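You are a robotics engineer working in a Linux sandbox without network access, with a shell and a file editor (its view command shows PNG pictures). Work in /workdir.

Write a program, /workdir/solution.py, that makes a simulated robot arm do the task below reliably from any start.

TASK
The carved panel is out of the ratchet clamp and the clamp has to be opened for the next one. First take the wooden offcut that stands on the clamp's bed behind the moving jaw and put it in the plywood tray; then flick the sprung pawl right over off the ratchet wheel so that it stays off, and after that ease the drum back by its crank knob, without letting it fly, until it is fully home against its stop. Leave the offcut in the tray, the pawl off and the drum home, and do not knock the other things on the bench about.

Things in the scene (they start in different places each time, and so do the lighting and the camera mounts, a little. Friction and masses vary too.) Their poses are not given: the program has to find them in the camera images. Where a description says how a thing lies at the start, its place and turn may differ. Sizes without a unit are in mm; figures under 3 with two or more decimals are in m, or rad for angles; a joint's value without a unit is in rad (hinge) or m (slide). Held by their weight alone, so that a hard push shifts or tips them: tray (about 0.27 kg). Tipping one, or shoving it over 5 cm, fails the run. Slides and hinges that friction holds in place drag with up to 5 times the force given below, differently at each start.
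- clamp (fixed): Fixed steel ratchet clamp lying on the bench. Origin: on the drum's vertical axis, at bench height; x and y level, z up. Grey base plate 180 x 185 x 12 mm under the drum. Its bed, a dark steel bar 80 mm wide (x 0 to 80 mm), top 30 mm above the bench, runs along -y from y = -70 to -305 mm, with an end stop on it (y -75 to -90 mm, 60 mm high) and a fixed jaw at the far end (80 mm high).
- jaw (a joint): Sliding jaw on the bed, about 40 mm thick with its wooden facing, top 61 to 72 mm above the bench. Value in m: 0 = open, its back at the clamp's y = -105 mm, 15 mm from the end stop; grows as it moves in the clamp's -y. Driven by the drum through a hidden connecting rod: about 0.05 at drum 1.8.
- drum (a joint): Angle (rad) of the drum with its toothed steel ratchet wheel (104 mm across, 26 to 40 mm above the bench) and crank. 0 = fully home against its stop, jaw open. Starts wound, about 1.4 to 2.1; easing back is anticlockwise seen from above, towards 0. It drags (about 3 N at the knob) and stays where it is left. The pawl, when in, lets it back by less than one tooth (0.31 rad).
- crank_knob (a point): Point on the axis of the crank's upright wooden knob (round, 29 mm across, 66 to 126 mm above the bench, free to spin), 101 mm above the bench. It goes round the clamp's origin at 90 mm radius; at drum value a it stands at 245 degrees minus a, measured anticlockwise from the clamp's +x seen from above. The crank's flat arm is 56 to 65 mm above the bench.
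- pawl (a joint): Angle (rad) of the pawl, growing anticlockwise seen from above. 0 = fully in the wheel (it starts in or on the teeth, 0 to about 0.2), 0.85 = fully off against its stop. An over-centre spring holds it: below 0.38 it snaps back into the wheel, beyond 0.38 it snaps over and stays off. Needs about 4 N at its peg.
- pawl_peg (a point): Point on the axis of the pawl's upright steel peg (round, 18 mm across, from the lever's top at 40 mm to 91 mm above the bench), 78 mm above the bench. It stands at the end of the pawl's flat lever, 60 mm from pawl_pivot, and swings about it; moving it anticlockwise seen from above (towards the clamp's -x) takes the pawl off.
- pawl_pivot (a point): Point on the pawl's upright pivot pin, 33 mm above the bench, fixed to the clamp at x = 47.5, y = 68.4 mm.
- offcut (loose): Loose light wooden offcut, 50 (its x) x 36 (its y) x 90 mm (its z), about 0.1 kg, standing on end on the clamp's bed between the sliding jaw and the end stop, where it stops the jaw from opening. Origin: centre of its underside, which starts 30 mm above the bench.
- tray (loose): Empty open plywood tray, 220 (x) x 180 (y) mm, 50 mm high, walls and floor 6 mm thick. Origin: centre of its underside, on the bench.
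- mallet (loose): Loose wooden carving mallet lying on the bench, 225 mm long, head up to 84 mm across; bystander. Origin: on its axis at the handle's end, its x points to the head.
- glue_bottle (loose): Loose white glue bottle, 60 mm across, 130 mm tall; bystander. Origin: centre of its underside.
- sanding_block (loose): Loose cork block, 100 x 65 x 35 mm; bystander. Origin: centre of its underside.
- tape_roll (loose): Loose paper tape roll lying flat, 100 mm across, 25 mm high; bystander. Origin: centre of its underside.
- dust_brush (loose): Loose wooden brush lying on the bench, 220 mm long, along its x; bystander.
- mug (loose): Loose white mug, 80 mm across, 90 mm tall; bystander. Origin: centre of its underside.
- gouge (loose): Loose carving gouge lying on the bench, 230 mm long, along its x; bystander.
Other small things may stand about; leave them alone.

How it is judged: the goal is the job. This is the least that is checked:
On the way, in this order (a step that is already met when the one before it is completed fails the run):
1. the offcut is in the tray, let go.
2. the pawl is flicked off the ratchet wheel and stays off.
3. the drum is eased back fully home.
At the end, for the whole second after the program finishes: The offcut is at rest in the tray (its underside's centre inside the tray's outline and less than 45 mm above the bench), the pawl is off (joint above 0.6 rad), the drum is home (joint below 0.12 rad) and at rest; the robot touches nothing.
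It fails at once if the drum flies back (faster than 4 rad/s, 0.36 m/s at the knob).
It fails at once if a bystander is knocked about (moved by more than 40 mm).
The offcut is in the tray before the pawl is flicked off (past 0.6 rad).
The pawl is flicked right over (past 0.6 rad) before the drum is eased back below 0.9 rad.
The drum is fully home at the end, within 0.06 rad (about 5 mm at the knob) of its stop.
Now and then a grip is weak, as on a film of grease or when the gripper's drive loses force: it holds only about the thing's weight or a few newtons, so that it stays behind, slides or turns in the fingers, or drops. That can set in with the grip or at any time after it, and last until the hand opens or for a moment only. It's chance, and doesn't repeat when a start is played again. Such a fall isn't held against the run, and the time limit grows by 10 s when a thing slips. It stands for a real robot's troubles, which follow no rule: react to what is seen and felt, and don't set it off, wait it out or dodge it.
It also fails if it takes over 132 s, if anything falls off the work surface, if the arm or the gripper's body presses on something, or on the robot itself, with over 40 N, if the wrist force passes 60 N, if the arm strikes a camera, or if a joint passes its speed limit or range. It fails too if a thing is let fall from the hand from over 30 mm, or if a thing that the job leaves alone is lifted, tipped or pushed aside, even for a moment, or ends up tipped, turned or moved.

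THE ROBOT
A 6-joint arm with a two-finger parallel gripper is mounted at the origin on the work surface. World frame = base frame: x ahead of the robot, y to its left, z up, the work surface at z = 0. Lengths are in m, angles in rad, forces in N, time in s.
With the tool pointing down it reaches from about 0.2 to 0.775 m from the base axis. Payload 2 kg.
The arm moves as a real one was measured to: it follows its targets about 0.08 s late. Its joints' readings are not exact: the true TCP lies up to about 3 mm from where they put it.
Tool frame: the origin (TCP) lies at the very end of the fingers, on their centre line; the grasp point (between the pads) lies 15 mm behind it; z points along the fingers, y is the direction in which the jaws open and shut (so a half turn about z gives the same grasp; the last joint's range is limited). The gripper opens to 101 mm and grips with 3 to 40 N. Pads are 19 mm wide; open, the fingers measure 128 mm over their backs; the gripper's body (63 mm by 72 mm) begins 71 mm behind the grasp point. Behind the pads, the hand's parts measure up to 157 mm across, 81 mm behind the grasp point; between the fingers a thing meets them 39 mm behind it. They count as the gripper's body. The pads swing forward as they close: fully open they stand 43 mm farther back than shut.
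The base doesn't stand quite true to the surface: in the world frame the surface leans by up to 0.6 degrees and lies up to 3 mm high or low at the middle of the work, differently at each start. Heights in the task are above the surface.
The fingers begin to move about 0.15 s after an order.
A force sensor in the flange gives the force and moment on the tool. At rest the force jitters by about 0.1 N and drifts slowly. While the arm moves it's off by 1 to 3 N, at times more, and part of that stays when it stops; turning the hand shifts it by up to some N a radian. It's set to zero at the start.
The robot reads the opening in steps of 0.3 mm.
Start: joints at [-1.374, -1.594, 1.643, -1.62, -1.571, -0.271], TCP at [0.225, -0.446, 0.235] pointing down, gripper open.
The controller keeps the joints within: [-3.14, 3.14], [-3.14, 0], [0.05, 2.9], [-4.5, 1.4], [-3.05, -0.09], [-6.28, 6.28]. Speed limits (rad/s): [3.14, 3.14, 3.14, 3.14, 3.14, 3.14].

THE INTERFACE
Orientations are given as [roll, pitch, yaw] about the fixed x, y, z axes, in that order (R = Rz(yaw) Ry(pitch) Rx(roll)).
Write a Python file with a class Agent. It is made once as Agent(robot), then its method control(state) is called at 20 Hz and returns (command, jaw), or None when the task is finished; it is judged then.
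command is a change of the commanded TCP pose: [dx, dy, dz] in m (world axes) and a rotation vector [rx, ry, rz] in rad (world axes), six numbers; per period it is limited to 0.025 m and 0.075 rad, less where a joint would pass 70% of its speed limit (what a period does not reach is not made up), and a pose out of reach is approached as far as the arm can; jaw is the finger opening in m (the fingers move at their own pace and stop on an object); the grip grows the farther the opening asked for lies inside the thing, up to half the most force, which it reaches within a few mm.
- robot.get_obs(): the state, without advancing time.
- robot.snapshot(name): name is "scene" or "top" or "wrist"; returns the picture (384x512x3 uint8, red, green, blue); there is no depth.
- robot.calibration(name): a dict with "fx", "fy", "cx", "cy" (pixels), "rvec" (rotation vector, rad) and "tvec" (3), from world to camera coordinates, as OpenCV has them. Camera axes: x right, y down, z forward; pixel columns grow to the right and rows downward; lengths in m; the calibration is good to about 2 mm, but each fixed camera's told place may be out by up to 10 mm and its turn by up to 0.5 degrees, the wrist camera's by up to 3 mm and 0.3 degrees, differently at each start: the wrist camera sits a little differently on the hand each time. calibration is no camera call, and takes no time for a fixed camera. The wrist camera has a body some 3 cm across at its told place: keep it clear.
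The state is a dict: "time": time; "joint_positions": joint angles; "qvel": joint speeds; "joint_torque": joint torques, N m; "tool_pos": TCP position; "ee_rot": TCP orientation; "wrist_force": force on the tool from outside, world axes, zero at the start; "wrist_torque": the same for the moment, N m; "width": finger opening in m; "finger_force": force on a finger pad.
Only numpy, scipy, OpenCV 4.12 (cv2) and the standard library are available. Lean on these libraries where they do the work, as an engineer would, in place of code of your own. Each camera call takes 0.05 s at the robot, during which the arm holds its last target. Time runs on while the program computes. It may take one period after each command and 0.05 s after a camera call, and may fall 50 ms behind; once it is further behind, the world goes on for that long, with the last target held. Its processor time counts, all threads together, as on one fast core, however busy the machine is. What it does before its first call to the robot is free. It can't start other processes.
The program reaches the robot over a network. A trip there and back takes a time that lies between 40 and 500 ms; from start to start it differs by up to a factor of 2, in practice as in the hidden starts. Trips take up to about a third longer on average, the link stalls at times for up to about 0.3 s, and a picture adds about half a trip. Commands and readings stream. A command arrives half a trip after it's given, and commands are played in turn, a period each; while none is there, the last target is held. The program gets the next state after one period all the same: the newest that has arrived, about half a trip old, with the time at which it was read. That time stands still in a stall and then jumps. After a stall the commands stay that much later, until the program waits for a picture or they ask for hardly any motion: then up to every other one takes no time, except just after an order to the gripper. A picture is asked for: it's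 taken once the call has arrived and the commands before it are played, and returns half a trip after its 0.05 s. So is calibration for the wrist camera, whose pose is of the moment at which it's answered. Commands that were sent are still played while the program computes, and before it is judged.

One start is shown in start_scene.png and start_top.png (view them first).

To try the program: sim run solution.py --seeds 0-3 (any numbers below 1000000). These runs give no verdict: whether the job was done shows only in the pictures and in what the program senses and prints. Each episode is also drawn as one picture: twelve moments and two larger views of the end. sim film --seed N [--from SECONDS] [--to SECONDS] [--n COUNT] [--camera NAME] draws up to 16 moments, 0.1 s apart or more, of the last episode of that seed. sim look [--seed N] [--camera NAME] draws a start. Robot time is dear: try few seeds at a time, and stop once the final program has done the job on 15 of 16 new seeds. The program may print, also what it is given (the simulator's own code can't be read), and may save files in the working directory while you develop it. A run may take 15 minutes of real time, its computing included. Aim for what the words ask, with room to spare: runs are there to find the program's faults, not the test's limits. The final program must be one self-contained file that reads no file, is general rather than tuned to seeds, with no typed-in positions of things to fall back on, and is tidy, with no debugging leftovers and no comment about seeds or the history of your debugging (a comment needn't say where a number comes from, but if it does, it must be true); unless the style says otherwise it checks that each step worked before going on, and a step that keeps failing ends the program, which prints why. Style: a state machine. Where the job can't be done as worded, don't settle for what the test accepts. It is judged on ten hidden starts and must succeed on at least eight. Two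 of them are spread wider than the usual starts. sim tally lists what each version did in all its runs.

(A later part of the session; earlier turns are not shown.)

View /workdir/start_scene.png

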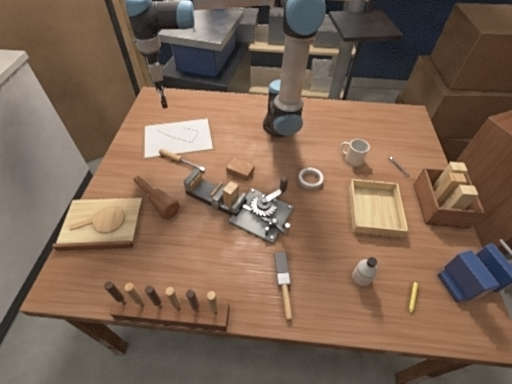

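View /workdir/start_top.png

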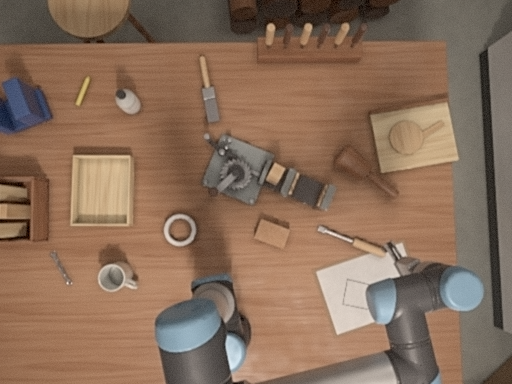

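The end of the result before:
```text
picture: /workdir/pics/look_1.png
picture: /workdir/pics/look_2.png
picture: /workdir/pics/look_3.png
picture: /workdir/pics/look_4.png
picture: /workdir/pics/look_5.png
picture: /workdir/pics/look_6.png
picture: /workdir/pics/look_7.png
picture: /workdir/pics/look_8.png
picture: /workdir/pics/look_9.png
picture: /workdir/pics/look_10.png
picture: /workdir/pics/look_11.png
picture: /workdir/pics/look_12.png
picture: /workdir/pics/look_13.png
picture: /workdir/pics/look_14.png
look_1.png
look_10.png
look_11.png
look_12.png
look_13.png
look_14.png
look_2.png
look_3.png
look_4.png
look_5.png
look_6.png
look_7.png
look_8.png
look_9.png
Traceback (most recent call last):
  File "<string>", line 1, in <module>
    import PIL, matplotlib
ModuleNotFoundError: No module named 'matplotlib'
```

```bash
cd /workdir; python3 -c "
import cv2,numpy as np
I=[cv2.imread(f'pics/look_{i}.png') for i in range(1,15)]
print([i.shape for i in I])
cv2.imwrite('m.png',np.vstack([np.hstack(I[r*3:r*3+3]) for r in range(4)]))
"
```

View /workdir/m.png

View /workdir/pics/look_13.png

```text
[(384, 512, 3), (384, 512, 3), (384, 512, 3), (384, 512, 3), (384, 512, 3), (384, 512, 3), (384, 512, 3), (384, 512, 3), (384, 512, 3), (384, 512, 3), (384, 512, 3), (384, 512, 3), (384, 512, 3), (384, 512, 3)]
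```

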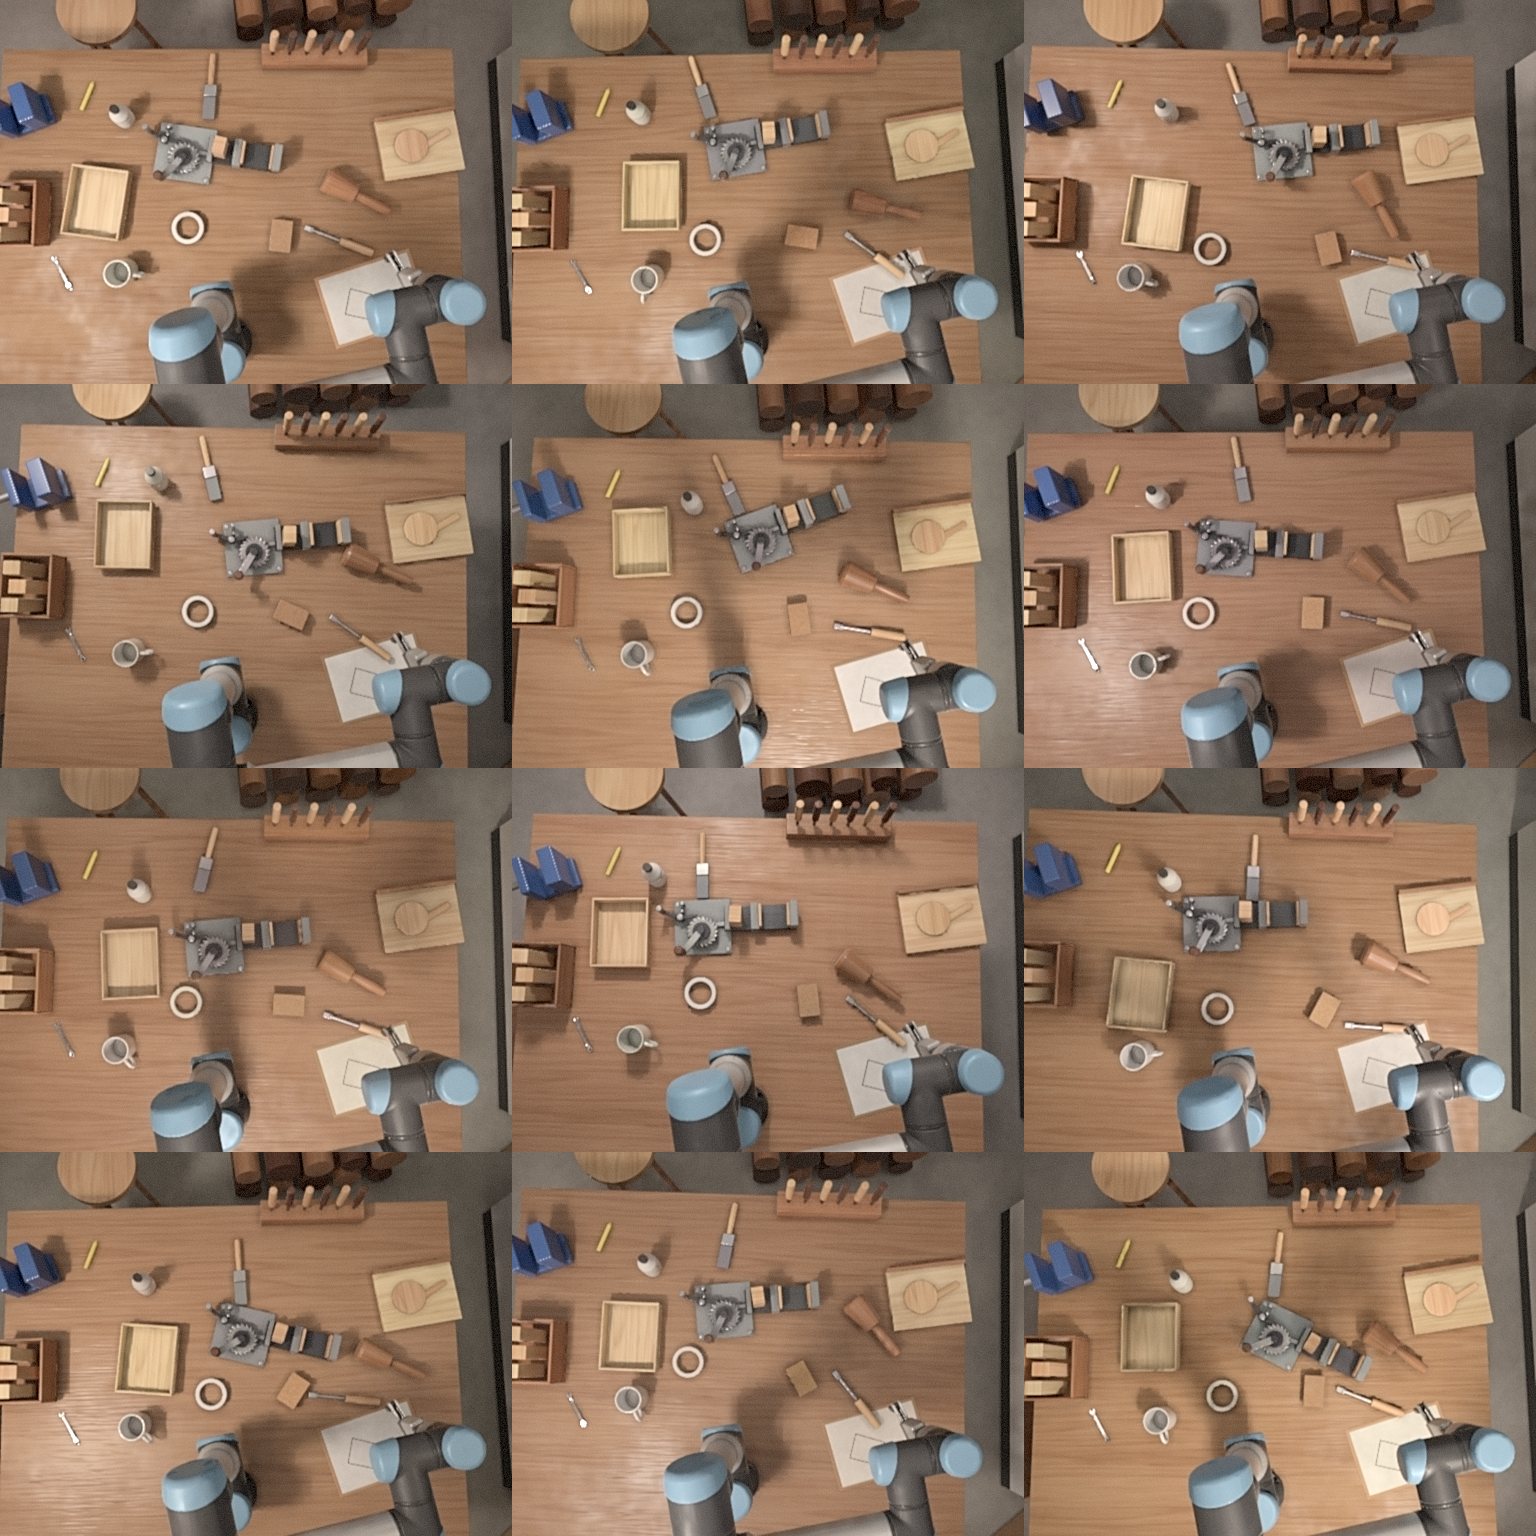

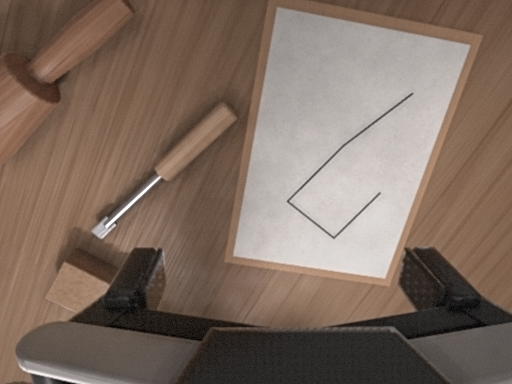

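```bash
cd /workdir; mkdir -p data; cat > probe.py <<'E'
import numpy as np, cv2, pickle, time
from scipy.spatial.transform import Rotation as R
class Agent:
    def __init__(s, robot):
        s.r=robot
        o=robot.get_obs(); print(o)
        D={}
        for n in ('top','scene','wrist'):
            c=robot.calibration(n); im=robot.snapshot(n); D[n]=(c,im)
            Rm=R.from_rotvec(np.ravel(c['rvec'])).as_matrix(); p=-Rm.T@np.ravel(c['tvec'])
            print(n,c,p,Rm, robot.get_obs()['time'])
        Rt=R.from_euler('xyz',o['ee_rot']).as_matrix()
        print('cam in tool',Rt.T@(p-o['tool_pos']),Rt.T@Rm.T)
        pickle.dump(D,open('/workdir/data/p0.pk','wb'))
    def control(s,st):
        return None
E
sim run probe.py --seeds 0; ls data pics
```

```text
seed 0: ran (3.14 s)
  peaks (forces smoothed over 0.04 s; joint_speed as a share of its limit): {'wrist_N': 0.02, 'joint_speed': 0.0}
  printed:
    {'time': 0.0, 'joint_positions': array([-1.3743  , -1.5939  ,  1.6434  , -1.6203  , -1.5708  , -0.271308]), 'qvel': array([ 0.00080729, -0.00050787, -0.00111689, -0.00137819, -0.00113208,
            0.00015988]), 'joint_torque': array([-6.99525894e-02, -2.13150614e+01, -2.25157755e+01, -2.45042062e+00,
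           -7.49558060e-03,  1.72138167e-02]), 'tool_pos': array([ 0.22546511, -0.44627215,  0.23499387]), 'ee_rot': array([ 3.14158813e+00, -2.55445470e-06, -1.10299200e+00]), 'wrist_force': array([0., 0., 0.]), 'wrist_torque': array([-8.06386705e-05, -1.13461186e-03,  6.86338511e-04]), 'finger_force': 0.0, 'width': 0.10082}
    top {'fx': 415.67761139095774, 'fy': 415.67761139095774, 'cx': 253.59202918401039, 'cy': 191.14905463041023, 'rvec': array([ 2.16736443, -2.18993641,  0.08338378]), 'tvec': array([-0.07684512,  0.47664839,  1.31346103])} [ 0.36902836 -0.08617359  1.34709722] [[-0.01019454 -0.99993951 -0.00412827]
     [-0.99673042  0.01049258 -0.08011479]
     [ 0.08015326  0.00329804 -0.9967771 ]] 0.3583
    scene {'fx': 312.9650507120343, 'fy': 312.9650507120343, 'cx': 252.2412955471626, 'cy': 190.0535555274073, 'rvec': array([ 1.78744255,  1.88089685, -0.64169823]), 'tvec': array([ 0.08477139, -0.29674062,  1.518469  ])} [ 1.17986646 -0.04466963  1.00344858] [[-0.04600925  0.99884174  0.0140827 ]
     [ 0.78195775  0.04478467 -0.62172053]
     [-0.6216311  -0.01759282 -0.78311255]] 0.8667
    wrist {'fx': 350.9087265455201, 'fy': 350.9087265455201, 'cx': 250.05218717042587, 'cy': 194.95510861662336, 'rvec': array([-0.69438926,  2.92406616,  0.55130561]), 'tvec': array([0.01393914, 0.39294546, 0.59176678])} [ 0.27407021 -0.51304606  0.40799217] [[-8.93199279e-01 -4.49660859e-01  4.00608491e-04]
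     [-4.18643645e-01  8.31911666e-01  3.64225861e-01]
     [-1.64111384e-01  3.25158565e-01 -9.31310561e-01]] 1.6917
    cam in tool [ 0.08151759 -0.01327201 -0.17299815] [[-1.41867497e-03 -9.31308561e-01 -3.64228432e-01]
     [ 9.99998915e-01 -1.46549250e-03 -1.47840526e-04]
     [-3.96088888e-04 -3.64228247e-01  9.31309630e-01]]
1 run
data:
p0.pk

pics:
look_1.png
look_10.png
look_11.png
look_12.png
look_13.png
look_14.png
look_2.png
look_3.png
look_4.png
look_5.png
look_6.png
look_7.png
look_8.png
look_9.png
```

```bash
cd /workdir; for s in 12 13 14 15 16 17 18 19 20 21 22 23; do sim look --seed $s --camera top >/dev/null; done; cat > vis0.py <<'E'
import numpy as np, cv2, pickle, time
from scipy.spatial.transform import Rotation as R
def plan(im,c,z,res=0.004,x0=0.1,y0=-0.6,nx=200,ny=300):
    X,Y=np.meshgrid(x0+res*np.arange(nx),y0+res*np.arange(ny))
    Rm=R.from_rotvec(np.ravel(c['rvec'])).as_matrix()
    P=np.stack([X,Y,np.full_like(X,z)],-1)@Rm.T+np.ravel(c['tvec'])
    return cv2.remap(im,(c['fx']*P[...,0]/P[...,2]+c['cx']).astype('f'),(c['fy']*P[...,1]/P[...,2]+c['cy']).astype('f'),cv2.INTER_LINEAR,borderMode=cv2.BORDER_REPLICATE)
def find_clamp(im,c):
    res=.004
    p=plan(im,c,0.025).astype('f')
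    warm=(p[...,0]-p[...,2])/(p.sum(2)+1)
    g=np.clip(1-warm/np.median(warm),0,0.8).astype('f')
    best=(-1,)
    n=170
    u=(np.arange(n)-n/2)*res
    for yaw in np.radians(np.arange(-180,180,4)):
        X,Y=np.meshgrid(u[40:-40],u[40:-40]); x=np.cos(yaw)*X+np.sin(yaw)*Y; y=-np.sin(yaw)*X+np.cos(yaw)*Y-0.1
        T=((abs(x)<.09)&(y>-.08)&(y<.105))|((x>0)&(x<.08)&(y<-.07)&(y>-.305)&~((y<-.1)&(y>-.14)))
        h=45
        r=cv2.matchTemplate(cv2.copyMakeBorder(g,h,h,h,h,cv2.BORDER_CONSTANT,value=0),T.astype('f'),cv2.TM_CCOEFF_NORMED)
        _,m,_,l=cv2.minMaxLoc(r)
        if m>best[0]: best=(m,0.1+l[0]*res-0.1*np.sin(yaw),-0.6+l[1]*res+0.1*np.cos(yaw),yaw)
    return best
if __name__=='__main__':
    D=pickle.load(open('data/p0.pk','rb'));c=D['top'][0]
    for i in list(range(1,13))+list(range(15,27)):
        im=cv2.imread(f'pics/look_{i}.png')[...,::-1];t=time.time()
        print(i,np.round(find_clamp(im,c),3),time.time()-t)
E
python3 vis0.py
cat > probe.py <<'E'
import numpy as np, cv2, pickle, time
from scipy.spatial.transform import Rotation as R
E
sed -n '3,/^if __name__/p' vis0.py | head -n -1 >> probe.py
cat >> probe.py <<'E'
class Agent:
    def __init__(s, robot):
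        s.r=robot; s.g=None; s.D=[]
    def snap(s,n):
        im=s.r.snapshot(n); c=s.r.calibration(n); o=s.r.get_obs()
        s.D.append((n,c,im,o)); return im,c
    def move(s,p,yaw,v=0.3):
        p=np.array(p); d=p-s.p; dy=yaw-s.yaw
        n=int(max(np.linalg.norm(d)/v,abs(dy)/0.9,0.3)*1.57*20)+1
        f=np.diff(0.5-0.5*np.cos(np.linspace(0,np.pi,n+1)))
        for k in f: yield np.r_[d*k,0,0,dy*k]
        s.p=p;s.yaw=yaw
        for k in range(6): yield np.zeros(6)
    def run(s):
        s.p=s.st['tool_pos'].copy(); s.yaw=s.st['ee_rot'][2]; s.jaw=0.101
        im,c=s.snap('top'); s.snap('scene'); s.snap('wrist')
        m,x,y,a=find_clamp(im,c); print(m,x,y,a)
        Rz=R.from_euler('z',a).as_matrix()
        for q,yw,jaw in (((0.0,-0.06,0.22),0,.101),((0.0,0.03,0.18),0,0.05),((0.0,-0.04,0.22),-np.pi/2,0.03),((0.0,-0.04,0.22),-np.pi,0.0)):
            s.jaw=jaw
            yield from s.move(np.array([x,y,0])+Rz@q,a+yw)
            s.snap('wrist'); o=s.D[-1][3]; print(o['time'],o['tool_pos']-s.p,o['width'],o['wrist_force'],o['joint_positions'])
        s.jaw=.101
        yield from s.move([0.42,0.36,0.24],0.0)
        s.snap('wrist'); s.snap('top')
        pickle.dump(s.D,open('/workdir/data/a_%d_%d.pk'%(x*1000,y*1000),'wb'))
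    def control(s,st):
        s.st=st
        if s.g is None: s.g=s.run()
        c=next(s.g,None)
        return None if c is None else (c,s.jaw)
E
sim run probe.py --seeds 0-2; ls data
```

```text
1 [ 0.863  0.597  0.13  -0.209] 0.48074984550476074
2 [0.903 0.617 0.012 0.07 ] 0.4915945529937744
3 [ 0.898  0.608 -0.112  0.   ] 0.47481822967529297
4 [ 0.909  0.568 -0.092  0.   ] 0.4944736957550049
5 [ 0.884  0.6   -0.072  0.279] 0.47922396659851074
6 [ 0.888  0.566  0.079 -0.14 ] 0.5433046817779541
7 [0.889 0.52  0.036 0.   ] 0.5594637393951416
8 [ 0.826  0.587  0.128 -0.07 ] 0.5190892219543457
9 [ 0.847  0.595  0.136 -0.07 ] 0.5633740425109863
10 [ 0.844  0.5   -0.052 -0.279] 0.6433460712432861
11 [0.874 0.584 0.044 0.   ] 0.5477945804595947
12 [ 0.868  0.501 -0.083 -0.559] 0.5440709590911865
15 [0.887 0.521 0.128 0.07 ] 0.5654277801513672
16 [ 0.802  0.527  0.16  -0.07 ] 0.5368447303771973
17 [ 0.904  0.642 -0.086  0.349] 0.5563688278198242
18 [ 0.863  0.59  -0.041 -0.14 ] 0.52925705909729
19 [0.897 0.605 0.016 0.07 ] 0.5139470100402832
20 [ 0.908  0.546 -0.109 -0.14 ] 0.5200369358062744
21 [ 0.86   0.575 -0.007 -0.628] 0.5059776306152344
22 [ 0.865  0.573  0.05  -0.209] 0.5388650894165039
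23 [ 0.901  0.585 -0.034 -0.209] 0.5634832382202148
24 [0.897 0.532 0.016 0.   ] 0.5515055656433105
25 [ 0.913  0.534 -0.029  0.14 ] 0.5620739459991455
26 [ 0.873  0.541  0.014 -0.209] 0.5093405246734619
seed 0: ran (24.6 s, 0.15 s of it while the program computed)
  peaks (forces smoothed over 0.04 s; joint_speed as a share of its limit): {'wrist_N': 1.52, 'joint_speed': 0.28}
  printed:
    0.862336277961731 0.596791169081776 0.1298147600733806 -0.20943951023931956
    6.2583 [-7.66736826e-07  1.13742046e-06 -8.32133333e-06] 0.10082 [-5.29383669 -1.57251632 -0.32233539] [-0.108528 -1.37646   1.44414  -1.638468 -1.5708    0.10092 ]
    7.925 [ 1.02128530e-06  3.92825492e-08 -1.07202035e-06] 0.049984 [-4.81196806 -1.44071753 -0.28232883] [ 0.041508 -1.281468  1.42698  -1.716312 -1.5708    0.250956]
    11.7917 [-1.26534591e-06 -2.43534519e-07 -3.85255772e-06] 0.030104000000000002 [ 3.5607993  -1.49381943 -1.19477834] [-0.074088 -1.359936  1.423992 -1.634844 -1.5708    1.70616 ]
    15.6583 [-9.69119576e-07  3.74745105e-06 -3.85254841e-06] -0.0 [  2.93226126 -10.06786486  -0.59374316] [-0.074088 -1.359936  1.423992 -1.634844 -1.570788  3.276948]
seed 1: ran (22.77 s, 0.18 s of it while the program computed)
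  peaks (forces smoothed over 0.04 s; joint_speed as a share of its limit): {'wrist_N': 1.52, 'joint_speed': 0.28}
  printed:
    0.9104505181312561 0.6090243526255874 0.027756405025982478 0.06981317007977318
    5.5583 [-5.15373206e-07 -2.75734324e-06 -8.16148468e-06] 0.10082 [1.53409166 3.84603257 0.27718528] [-0.272292 -1.31436   1.366968 -1.623396 -1.5708   -0.342108]
    7.0833 [-4.04594214e-06  2.41879378e-06 -4.46459963e-06] 0.049984 [2.15557069 4.15436258 0.42538375] [-0.12684  -1.315116  1.470564 -1.726236 -1.5708   -0.196656]
    10.8167 [-7.49426699e-07  1.64390337e-06 -3.19739598e-06] 0.030104000000000002 [-0.83473462 -0.19081432 -0.07370952] [-0.240612 -1.319556  1.373568 -1.6248   -1.5708    1.26036 ]
    14.5417 [ 5.84979114e-08 -1.81119684e-06 -3.19738667e-06] -0.0 [-6.08154563  3.19156718 -0.48258658] [-0.240624 -1.319556  1.373568 -1.6248   -1.570788  2.83116 ]
seed 2: ran (21.47 s, 0.13 s of it while the program computed)
  peaks (forces smoothed over 0.04 s; joint_speed as a share of its limit): {'wrist_N': 1.52, 'joint_speed': 0.28}
  printed:
    0.9006860852241516 0.6130243526255874 -0.10824359497401753 0.06981317007977318
    4.7583 [-7.27809075e-07 -5.92448076e-07 -2.29067066e-06] 0.10082 [-0.43213183  0.96621818  0.40846182] [-0.47694  -1.250748  1.283724 -1.603776 -1.5708   -0.546756]
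    6.1833 [ 2.39037278e-06  2.62195649e-06 -4.81892221e-06] 0.049984 [-0.25865397  1.00409953  0.44172569] [-0.3468   -1.300092  1.451256 -1.721964 -1.5708   -0.416628]
    9.8083 [ 4.00948171e-07 -1.35337771e-06  1.47251322e-06] 0.030104000000000002 [-0.46474278 -0.5175228  -0.49812887] [-0.449256 -1.266516  1.304736 -1.60902  -1.5708    1.051728]
    13.4333 [-1.46587045e-06  3.98950937e-06  2.72531842e-07] -0.0 [-2.72895811 -0.44727199 -0.0132452 ] [-0.449256 -1.266516  1.304736 -1.609008 -1.570788  2.622516]
seed 0 drawn, picture: /workdir/pics/film_4_0.png
seed 1 drawn, picture: /workdir/pics/film_4_1.png
seed 2 drawn, picture: /workdir/pics/film_4_2.png
3 run
a_596_129.pk
a_609_27.pk
a_613_-108.pk
p0.pk
```

```bash
cd /workdir; python3 -c "
import cv2,numpy as np,pickle,glob
from scipy.spatial.transform import Rotation as R
rows=[]
for f in sorted(glob.glob('data/a_*')):
    D=pickle.load(open(f,'rb'))
    for n,c,im,o in D:
        if n=='wrist':
            Rm=R.from_rotvec(np.ravel(c['rvec'])).as_matrix(); p=-Rm.T@np.ravel(c['tvec']);Rt=R.from_euler('xyz',o['ee_rot']).as_matrix()
            print(np.round(Rt.T@(p-o['tool_pos']),5),R.from_matrix(Rt.T@Rm.T).as_rotvec().round(4),c['fx'],c['cx'])
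    rows.append(np.vstack([d[2] for d in D[3:8]]))
cv2.imwrite('m.png',np.hstack(rows)[...,::-1])
D=pickle.load(open('data/a_609_27.pk','rb'))
cv2.imwrite('m2.png',cv2.resize(D[3][2][...,::-1],None,fx=3,fy=3,interpolation=cv2.INTER_CUBIC))
"
```

View /workdir/m.png

View /workdir/m2.png

```text
[ 0.08152 -0.01327 -0.173  ] [-0.2927 -0.2924  1.5524] 350.9087265455201 250.05218717042587
[ 0.08152 -0.01327 -0.17301] [-0.2926 -0.2924  1.5524] 350.9087265455201 250.05218717042587
[ 0.08152 -0.01327 -0.173  ] [-0.2927 -0.2925  1.5524] 350.9087265455201 250.05218717042587
[ 0.08152 -0.01327 -0.173  ] [-0.2927 -0.2925  1.5524] 350.9087265455201 250.05218717042587
[ 0.08152 -0.01328 -0.173  ] [-0.2927 -0.2925  1.5524] 350.9087265455201 250.05218717042587
[ 0.08152 -0.01327 -0.173  ] [-0.2926 -0.2924  1.5524] 350.9087265455201 250.05218717042587
[ 0.08152 -0.01327 -0.173  ] [-0.2927 -0.2925  1.5524] 350.9087265455201 250.05218717042587
[ 0.08152 -0.01328 -0.17301] [-0.2926 -0.2924  1.5524] 350.9087265455201 250.05218717042587
[ 0.08152 -0.01327 -0.173  ] [-0.2926 -0.2924  1.5524] 350.9087265455201 250.05218717042587
[ 0.08152 -0.01327 -0.173  ] [-0.2926 -0.2925  1.5524] 350.9087265455201 250.05218717042587
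[ 0.08152 -0.01327 -0.173  ] [-0.2927 -0.2925  1.5524] 350.9087265455201 250.05218717042587
[ 0.08152 -0.01327 -0.173  ] [-0.2926 -0.2924  1.5524] 350.9087265455201 250.05218717042587
[ 0.08152 -0.01328 -0.173  ] [-0.2927 -0.2924  1.5524] 350.9087265455201 250.05218717042587
[ 0.08152 -0.01328 -0.173  ] [-0.2927 -0.2925  1.5524] 350.9087265455201 250.05218717042587
[ 0.08151 -0.01327 -0.173  ] [-0.2927 -0.2925  1.5524] 350.9087265455201 250.05218717042587
[ 0.08152 -0.01328 -0.173  ] [-0.2927 -0.2924  1.5524] 350.9087265455201 250.05218717042587
[ 0.08152 -0.01328 -0.173  ] [-0.2926 -0.2925  1.5524] 350.9087265455201 250.05218717042587
[ 0.08152 -0.01328 -0.173  ] [-0.2926 -0.2924  1.5524] 350.9087265455201 250.05218717042587
```

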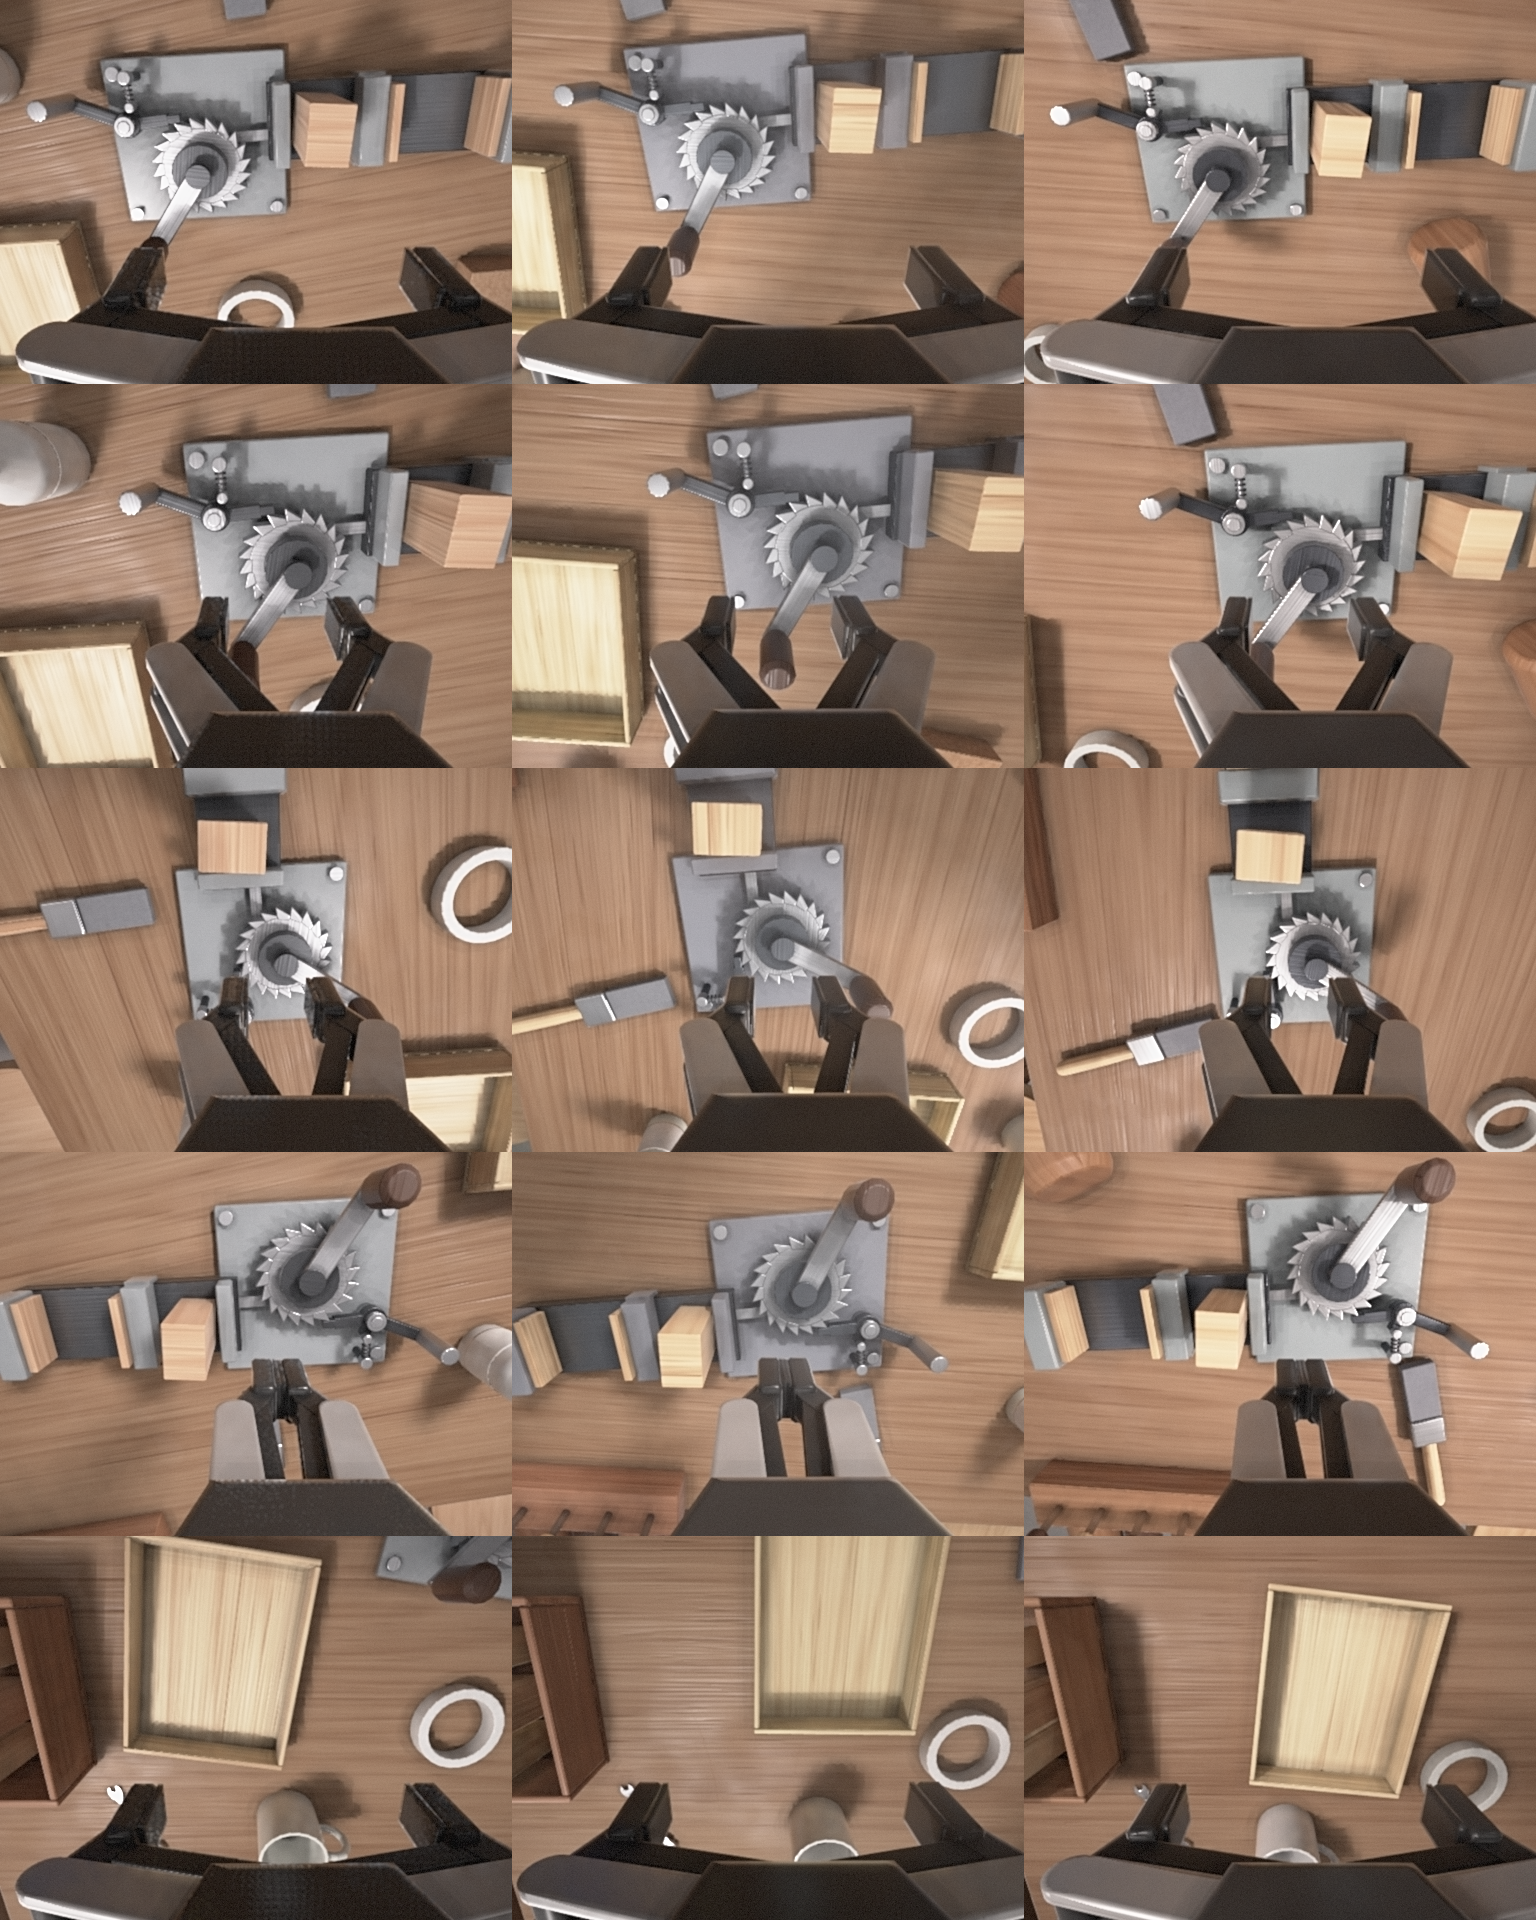

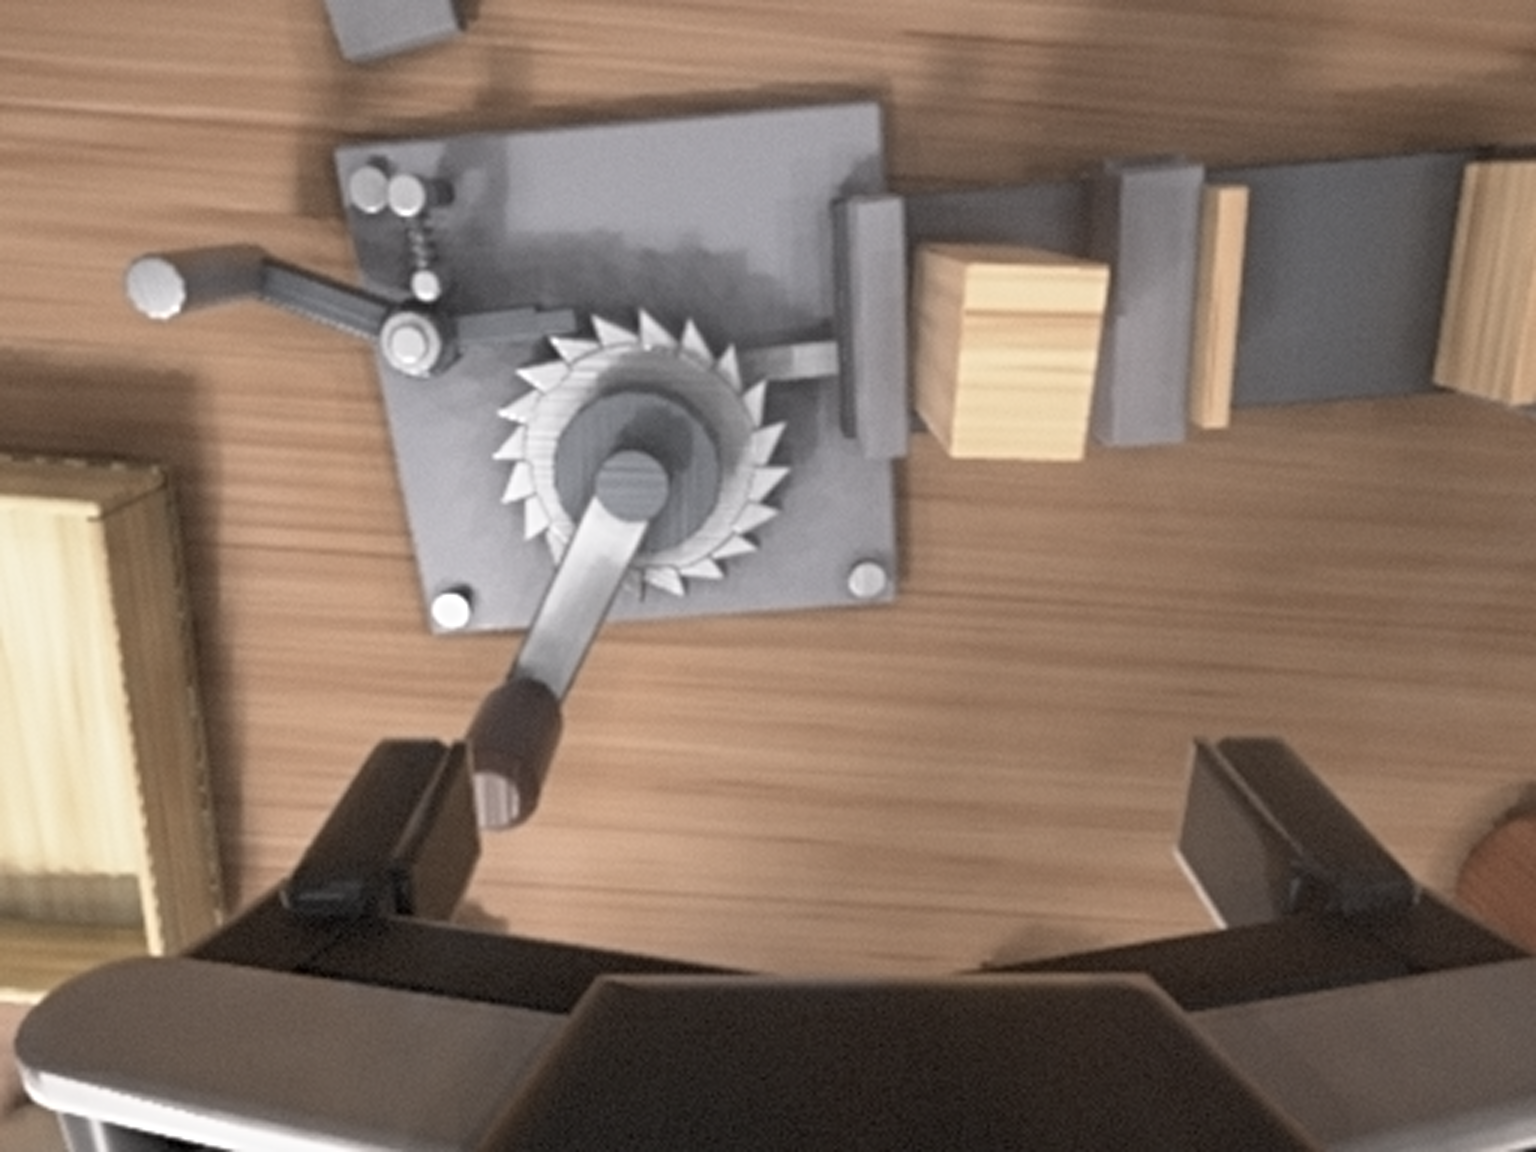

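```bash
cd /workdir; cat > tri.py <<'E'
import cv2,numpy as np,pickle
D=pickle.load(open('data/a_609_27.pk','rb'))
cv2.imwrite('m2.png',cv2.resize(D[6][2][:260,:,::-1],None,fx=3,fy=3,interpolation=cv2.INTER_CUBIC))
cv2.imwrite('m3.png',cv2.resize(D[4][2][:330,:,::-1],None,fx=3,fy=3,interpolation=cv2.INTER_CUBIC))
def warm(im):
    p=im.astype('f');return (p[...,0]-p[...,2])/(p.sum(2)+10)
import glob
rows=[]
for f in sorted(glob.glob('data/a_*')):
    D=pickle.load(open(f,'rb'))
    rows.append(np.vstack([np.clip(warm(D[i][2])*1000+30,0,255) for i in (3,6,0)]))
cv2.imwrite('m.png',np.hstack(rows))
E
python3 tri.py
```

View /workdir/m2.png

View /workdir/m3.png

View /workdir/m.png

```text
[ WARN:0@0.297] global loadsave.cpp:1063 imwrite_ Unsupported depth image for selected encoder is fallbacked to CV_8U.
```

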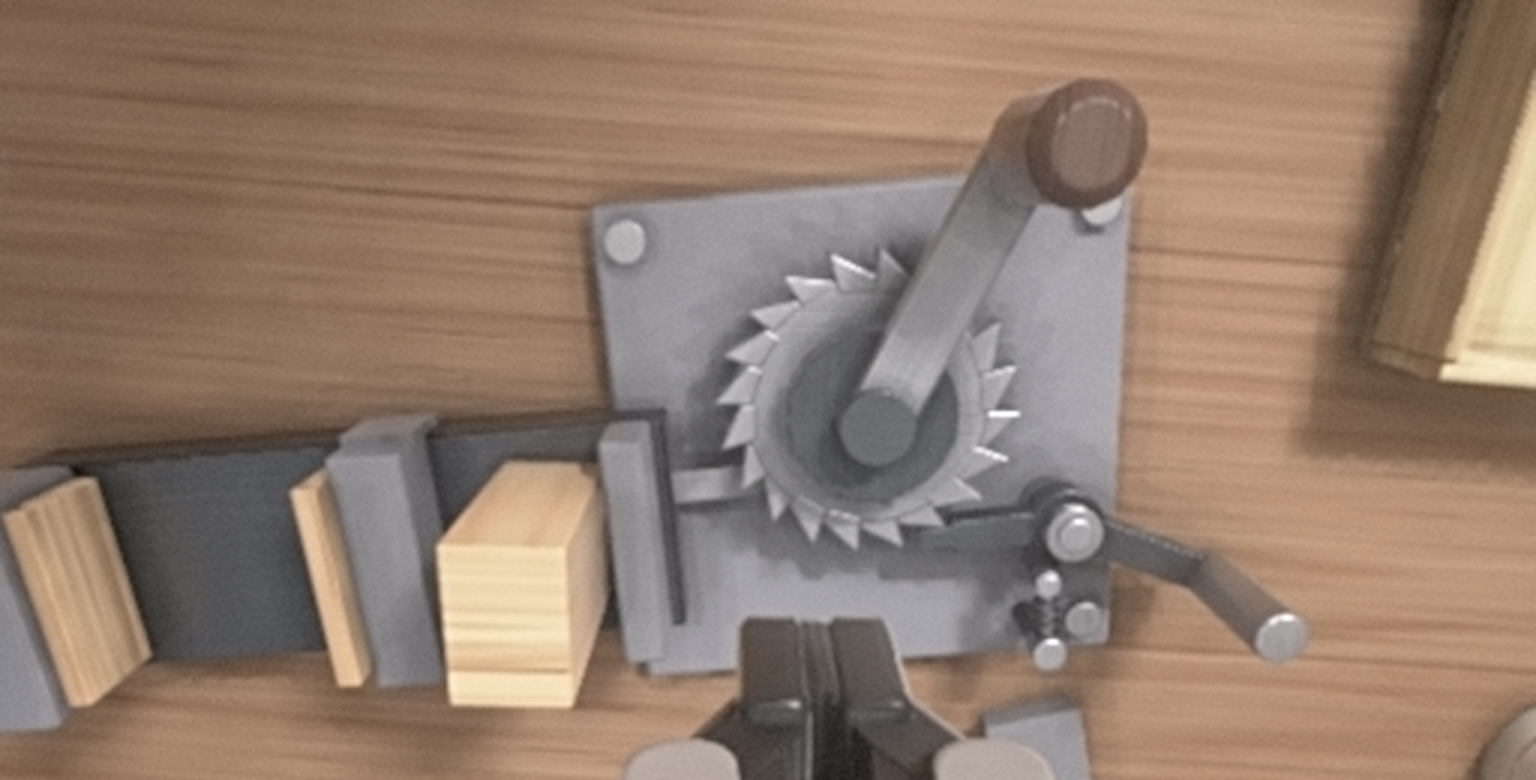

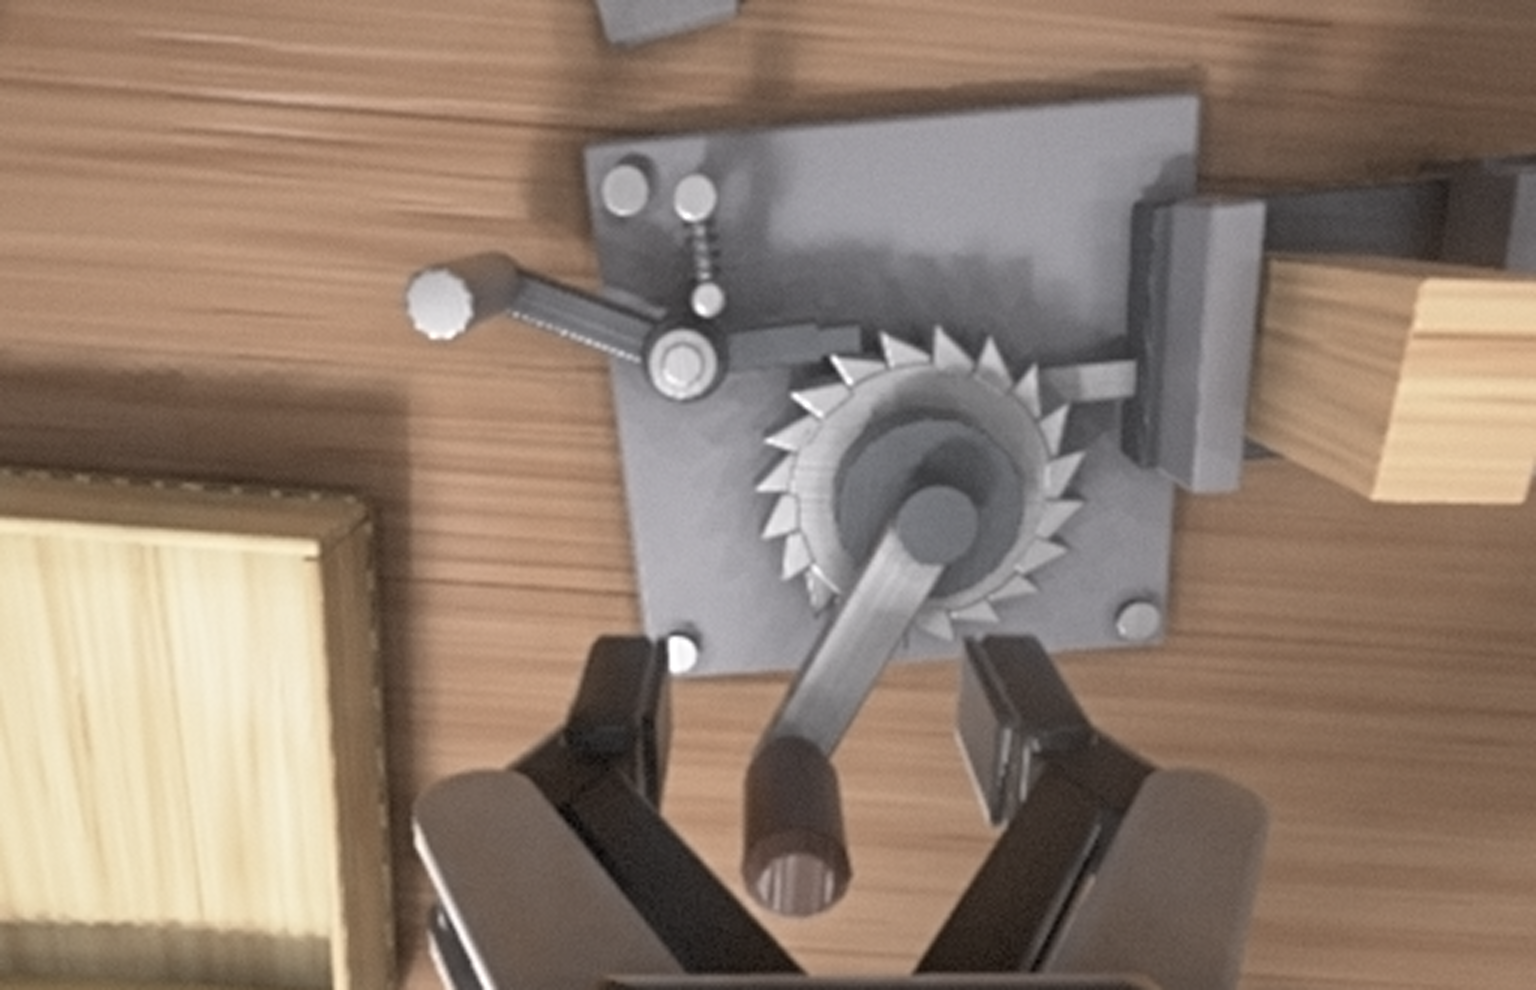

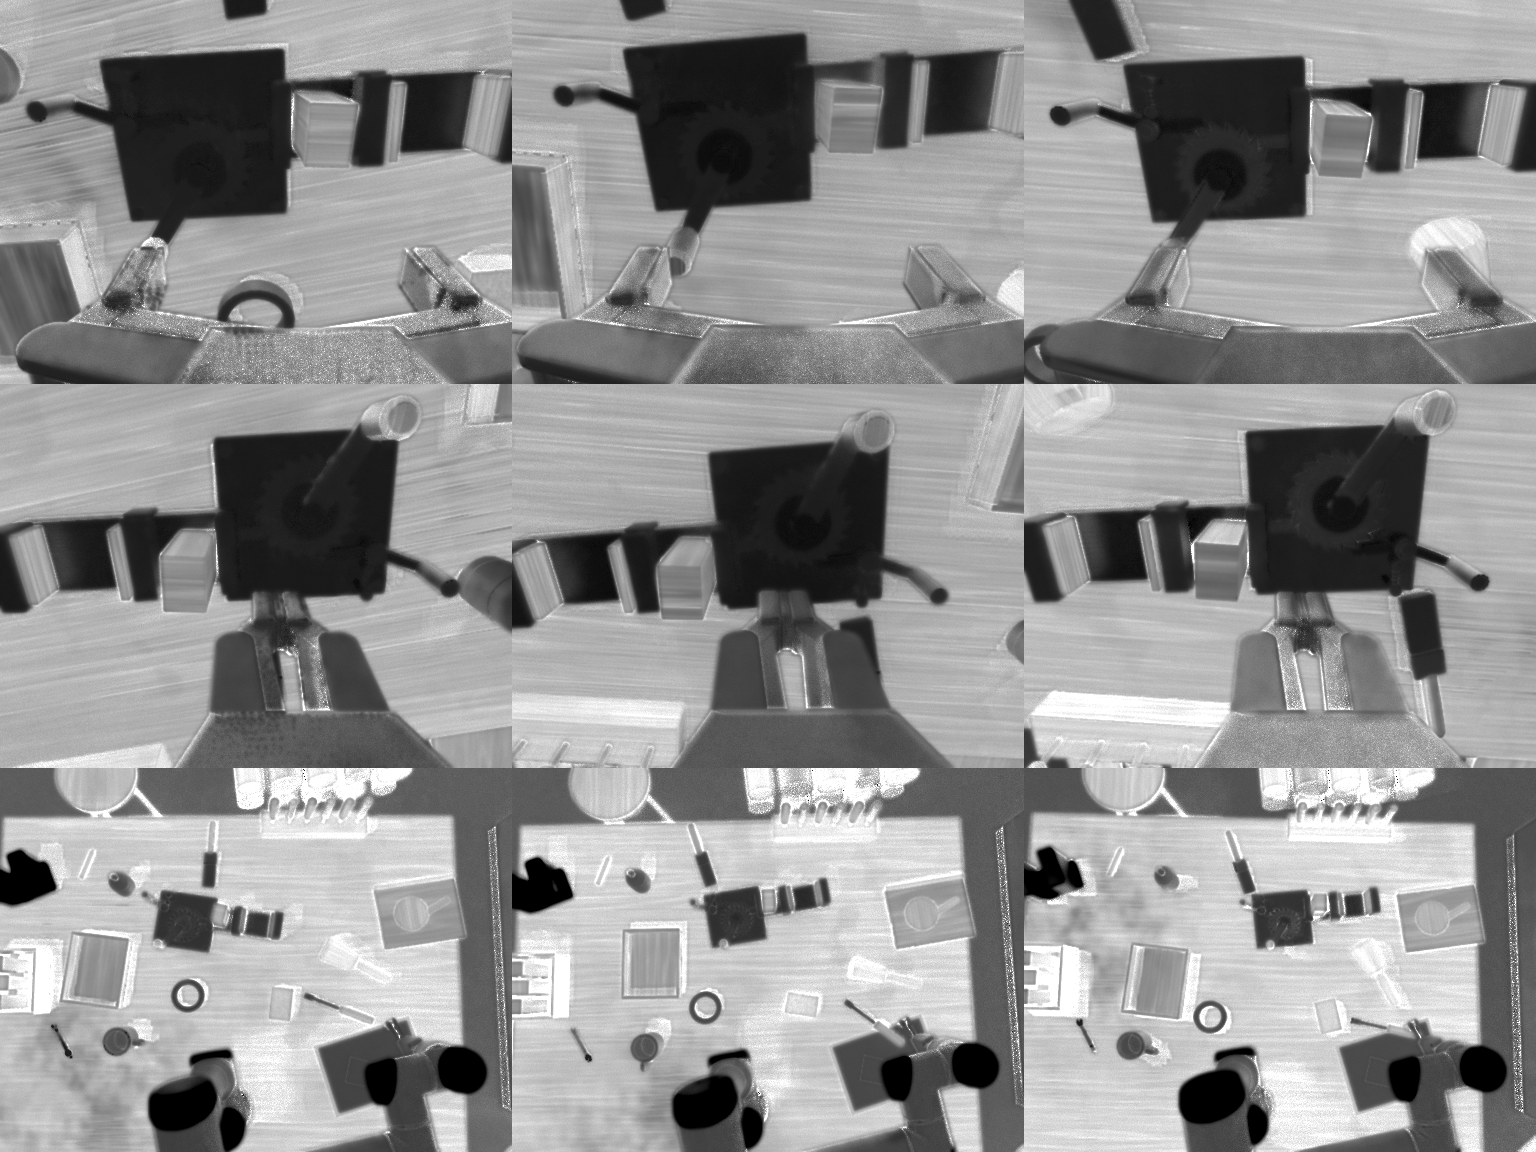

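```bash
cd /workdir; cat > tri.py <<'E'
import cv2,numpy as np,pickle
from scipy.spatial.transform import Rotation as R
from scipy.optimize import least_squares
D=pickle.load(open('data/a_609_27.pk','rb'))
O={3:dict(pp=(335,150),pm=(877,102),mm=(891,597),mp=(433,633),hub=(632,485),piv=(408,343),peg=(155,287),knob=(497,800),o1=(967,264),o2=(1108,265),o3=(1084,460),o4=(951,457),b1=(369,190),b2=(866,579),b3=(451,609),s1=(406,194)),
4:dict(pp=(586,147),pm=(1197,95),mm=(1162,640),hub=(937,524),piv=(681,363),peg=(439,303),knob=(797,885),b1=(625,190),b2=(1137,620),b3=(680,653),o1=(1421,280),o4=(1372,499),o3=(1527,503),e0=(1122,462),e1=(1133,203),s1=(695,197)),
6:dict(mm=(593,208),pp=(1108,640),pm=(650,674),hub=(876,427),piv=(1074,533),peg=(1281,637),knob=(1093,143),b2=(624,241),b1=(1084,619),o3=(440,546),o4=(568,545),o1=(574,707),o2=(450,705),e0=(665,409),e1=(685,622),s1=(1049,653))}
N=sorted({k for v in O.values() for k in v})
def proj(c,P,m):
    Q=R.from_rotvec(np.ravel(c['rvec'])).apply(P)+np.ravel(c['tvec']); Q=R.from_rotvec(m[3:]).apply(Q)+m[:3]
    return np.array([c['fx']*Q[0]/Q[2]+c['cx'],c['fy']*Q[1]/Q[2]+c['cy']])
def res(x):
    P=dict(zip(N,x[6:].reshape(-1,3)))
    return np.r_[np.concatenate([proj(D[i][1],P[k],x[:6])-((np.array(u)+.5)/3-.5) for i in O for k,u in O[i].items()]),x[:3]/.003,x[3:6]/.005]
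r=least_squares(res,np.r_[np.zeros(6),np.tile([.6,.03,.03],len(N))])
print(r.x[:6],np.std(r.fun))
P=dict(zip(N,r.x[6:].reshape(-1,3)))
d=P['pp']-P['mp']+P['pm']-P['mm'];a=np.arctan2(d[1],d[0]);print(a,P['hub'])
for k in N: print(k,(R.from_euler('z',-a).apply(P[k]-np.r_[P['hub'][:2],0])*1000).round(1))
c=D[6][1];o=D[6][3];Rt=R.from_euler('xyz',o['ee_rot'])
print(proj(c,o['tool_pos']+Rt.apply([.0095,0,0]),r.x[:6]),proj(c,o['tool_pos']+Rt.apply([.0095,0,0]),np.zeros(6)),816/3,619/3)
# pad tip retreat vs opening
for i,(u,v) in {3:(469,742),4:(666,637)}.items():
    c=D[i][1];o=D[i][3];Rt=R.from_euler('xyz',o['ee_rot'])
    s=least_squares(lambda q:proj(c,o['tool_pos']+Rt.apply([.0095,q[0],q[1]]),r.x[:6])-np.array([u,v])/3,[0,0]);print(o['width'],s.x)
E
python3 tri.py
```

```text
[-0.0006733   0.00070038  0.00026854 -0.00230889 -0.00497804  0.00049282] 0.5009485735182674
-0.5251726174786842 [0.60046007 0.01558826 0.06845297]
b1 [ 22.  124.   15.7]
b2 [  2.7 -97.6  15.2]
b3 [-95.2  28.7  19.9]
e0 [ 43.  -55.1  16.6]
e1 [105.5  -4.   20.1]
hub [ 0.   0.  68.5]
knob [-89.3 -12.  124.6]
mm [   0.7 -112.5   10.1]
mp [ -5717.1    251.6 -10244.4]
o1 [110.1 -35.5 118.9]
o2 [130.2 -65.4 118.1]
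o3 [ 88.2 -91.7 120.9]
o4 [ 69.  -62.7 118.9]
peg [-20.1 142.   88.4]
piv [-6.2 83.7 47.7]
pm [139.7  -1.8   9.2]
pp [ 25.2 141.    9.1]
s1 [ 33.7 104.8  49.4]
[271.92432977 204.63904937] [274.97414282 202.52170653] 272.0 206.33333333333334
0.10082 [-0.0506801  -0.04539086]
0.049984 [-0.02599302 -0.00999679]
```

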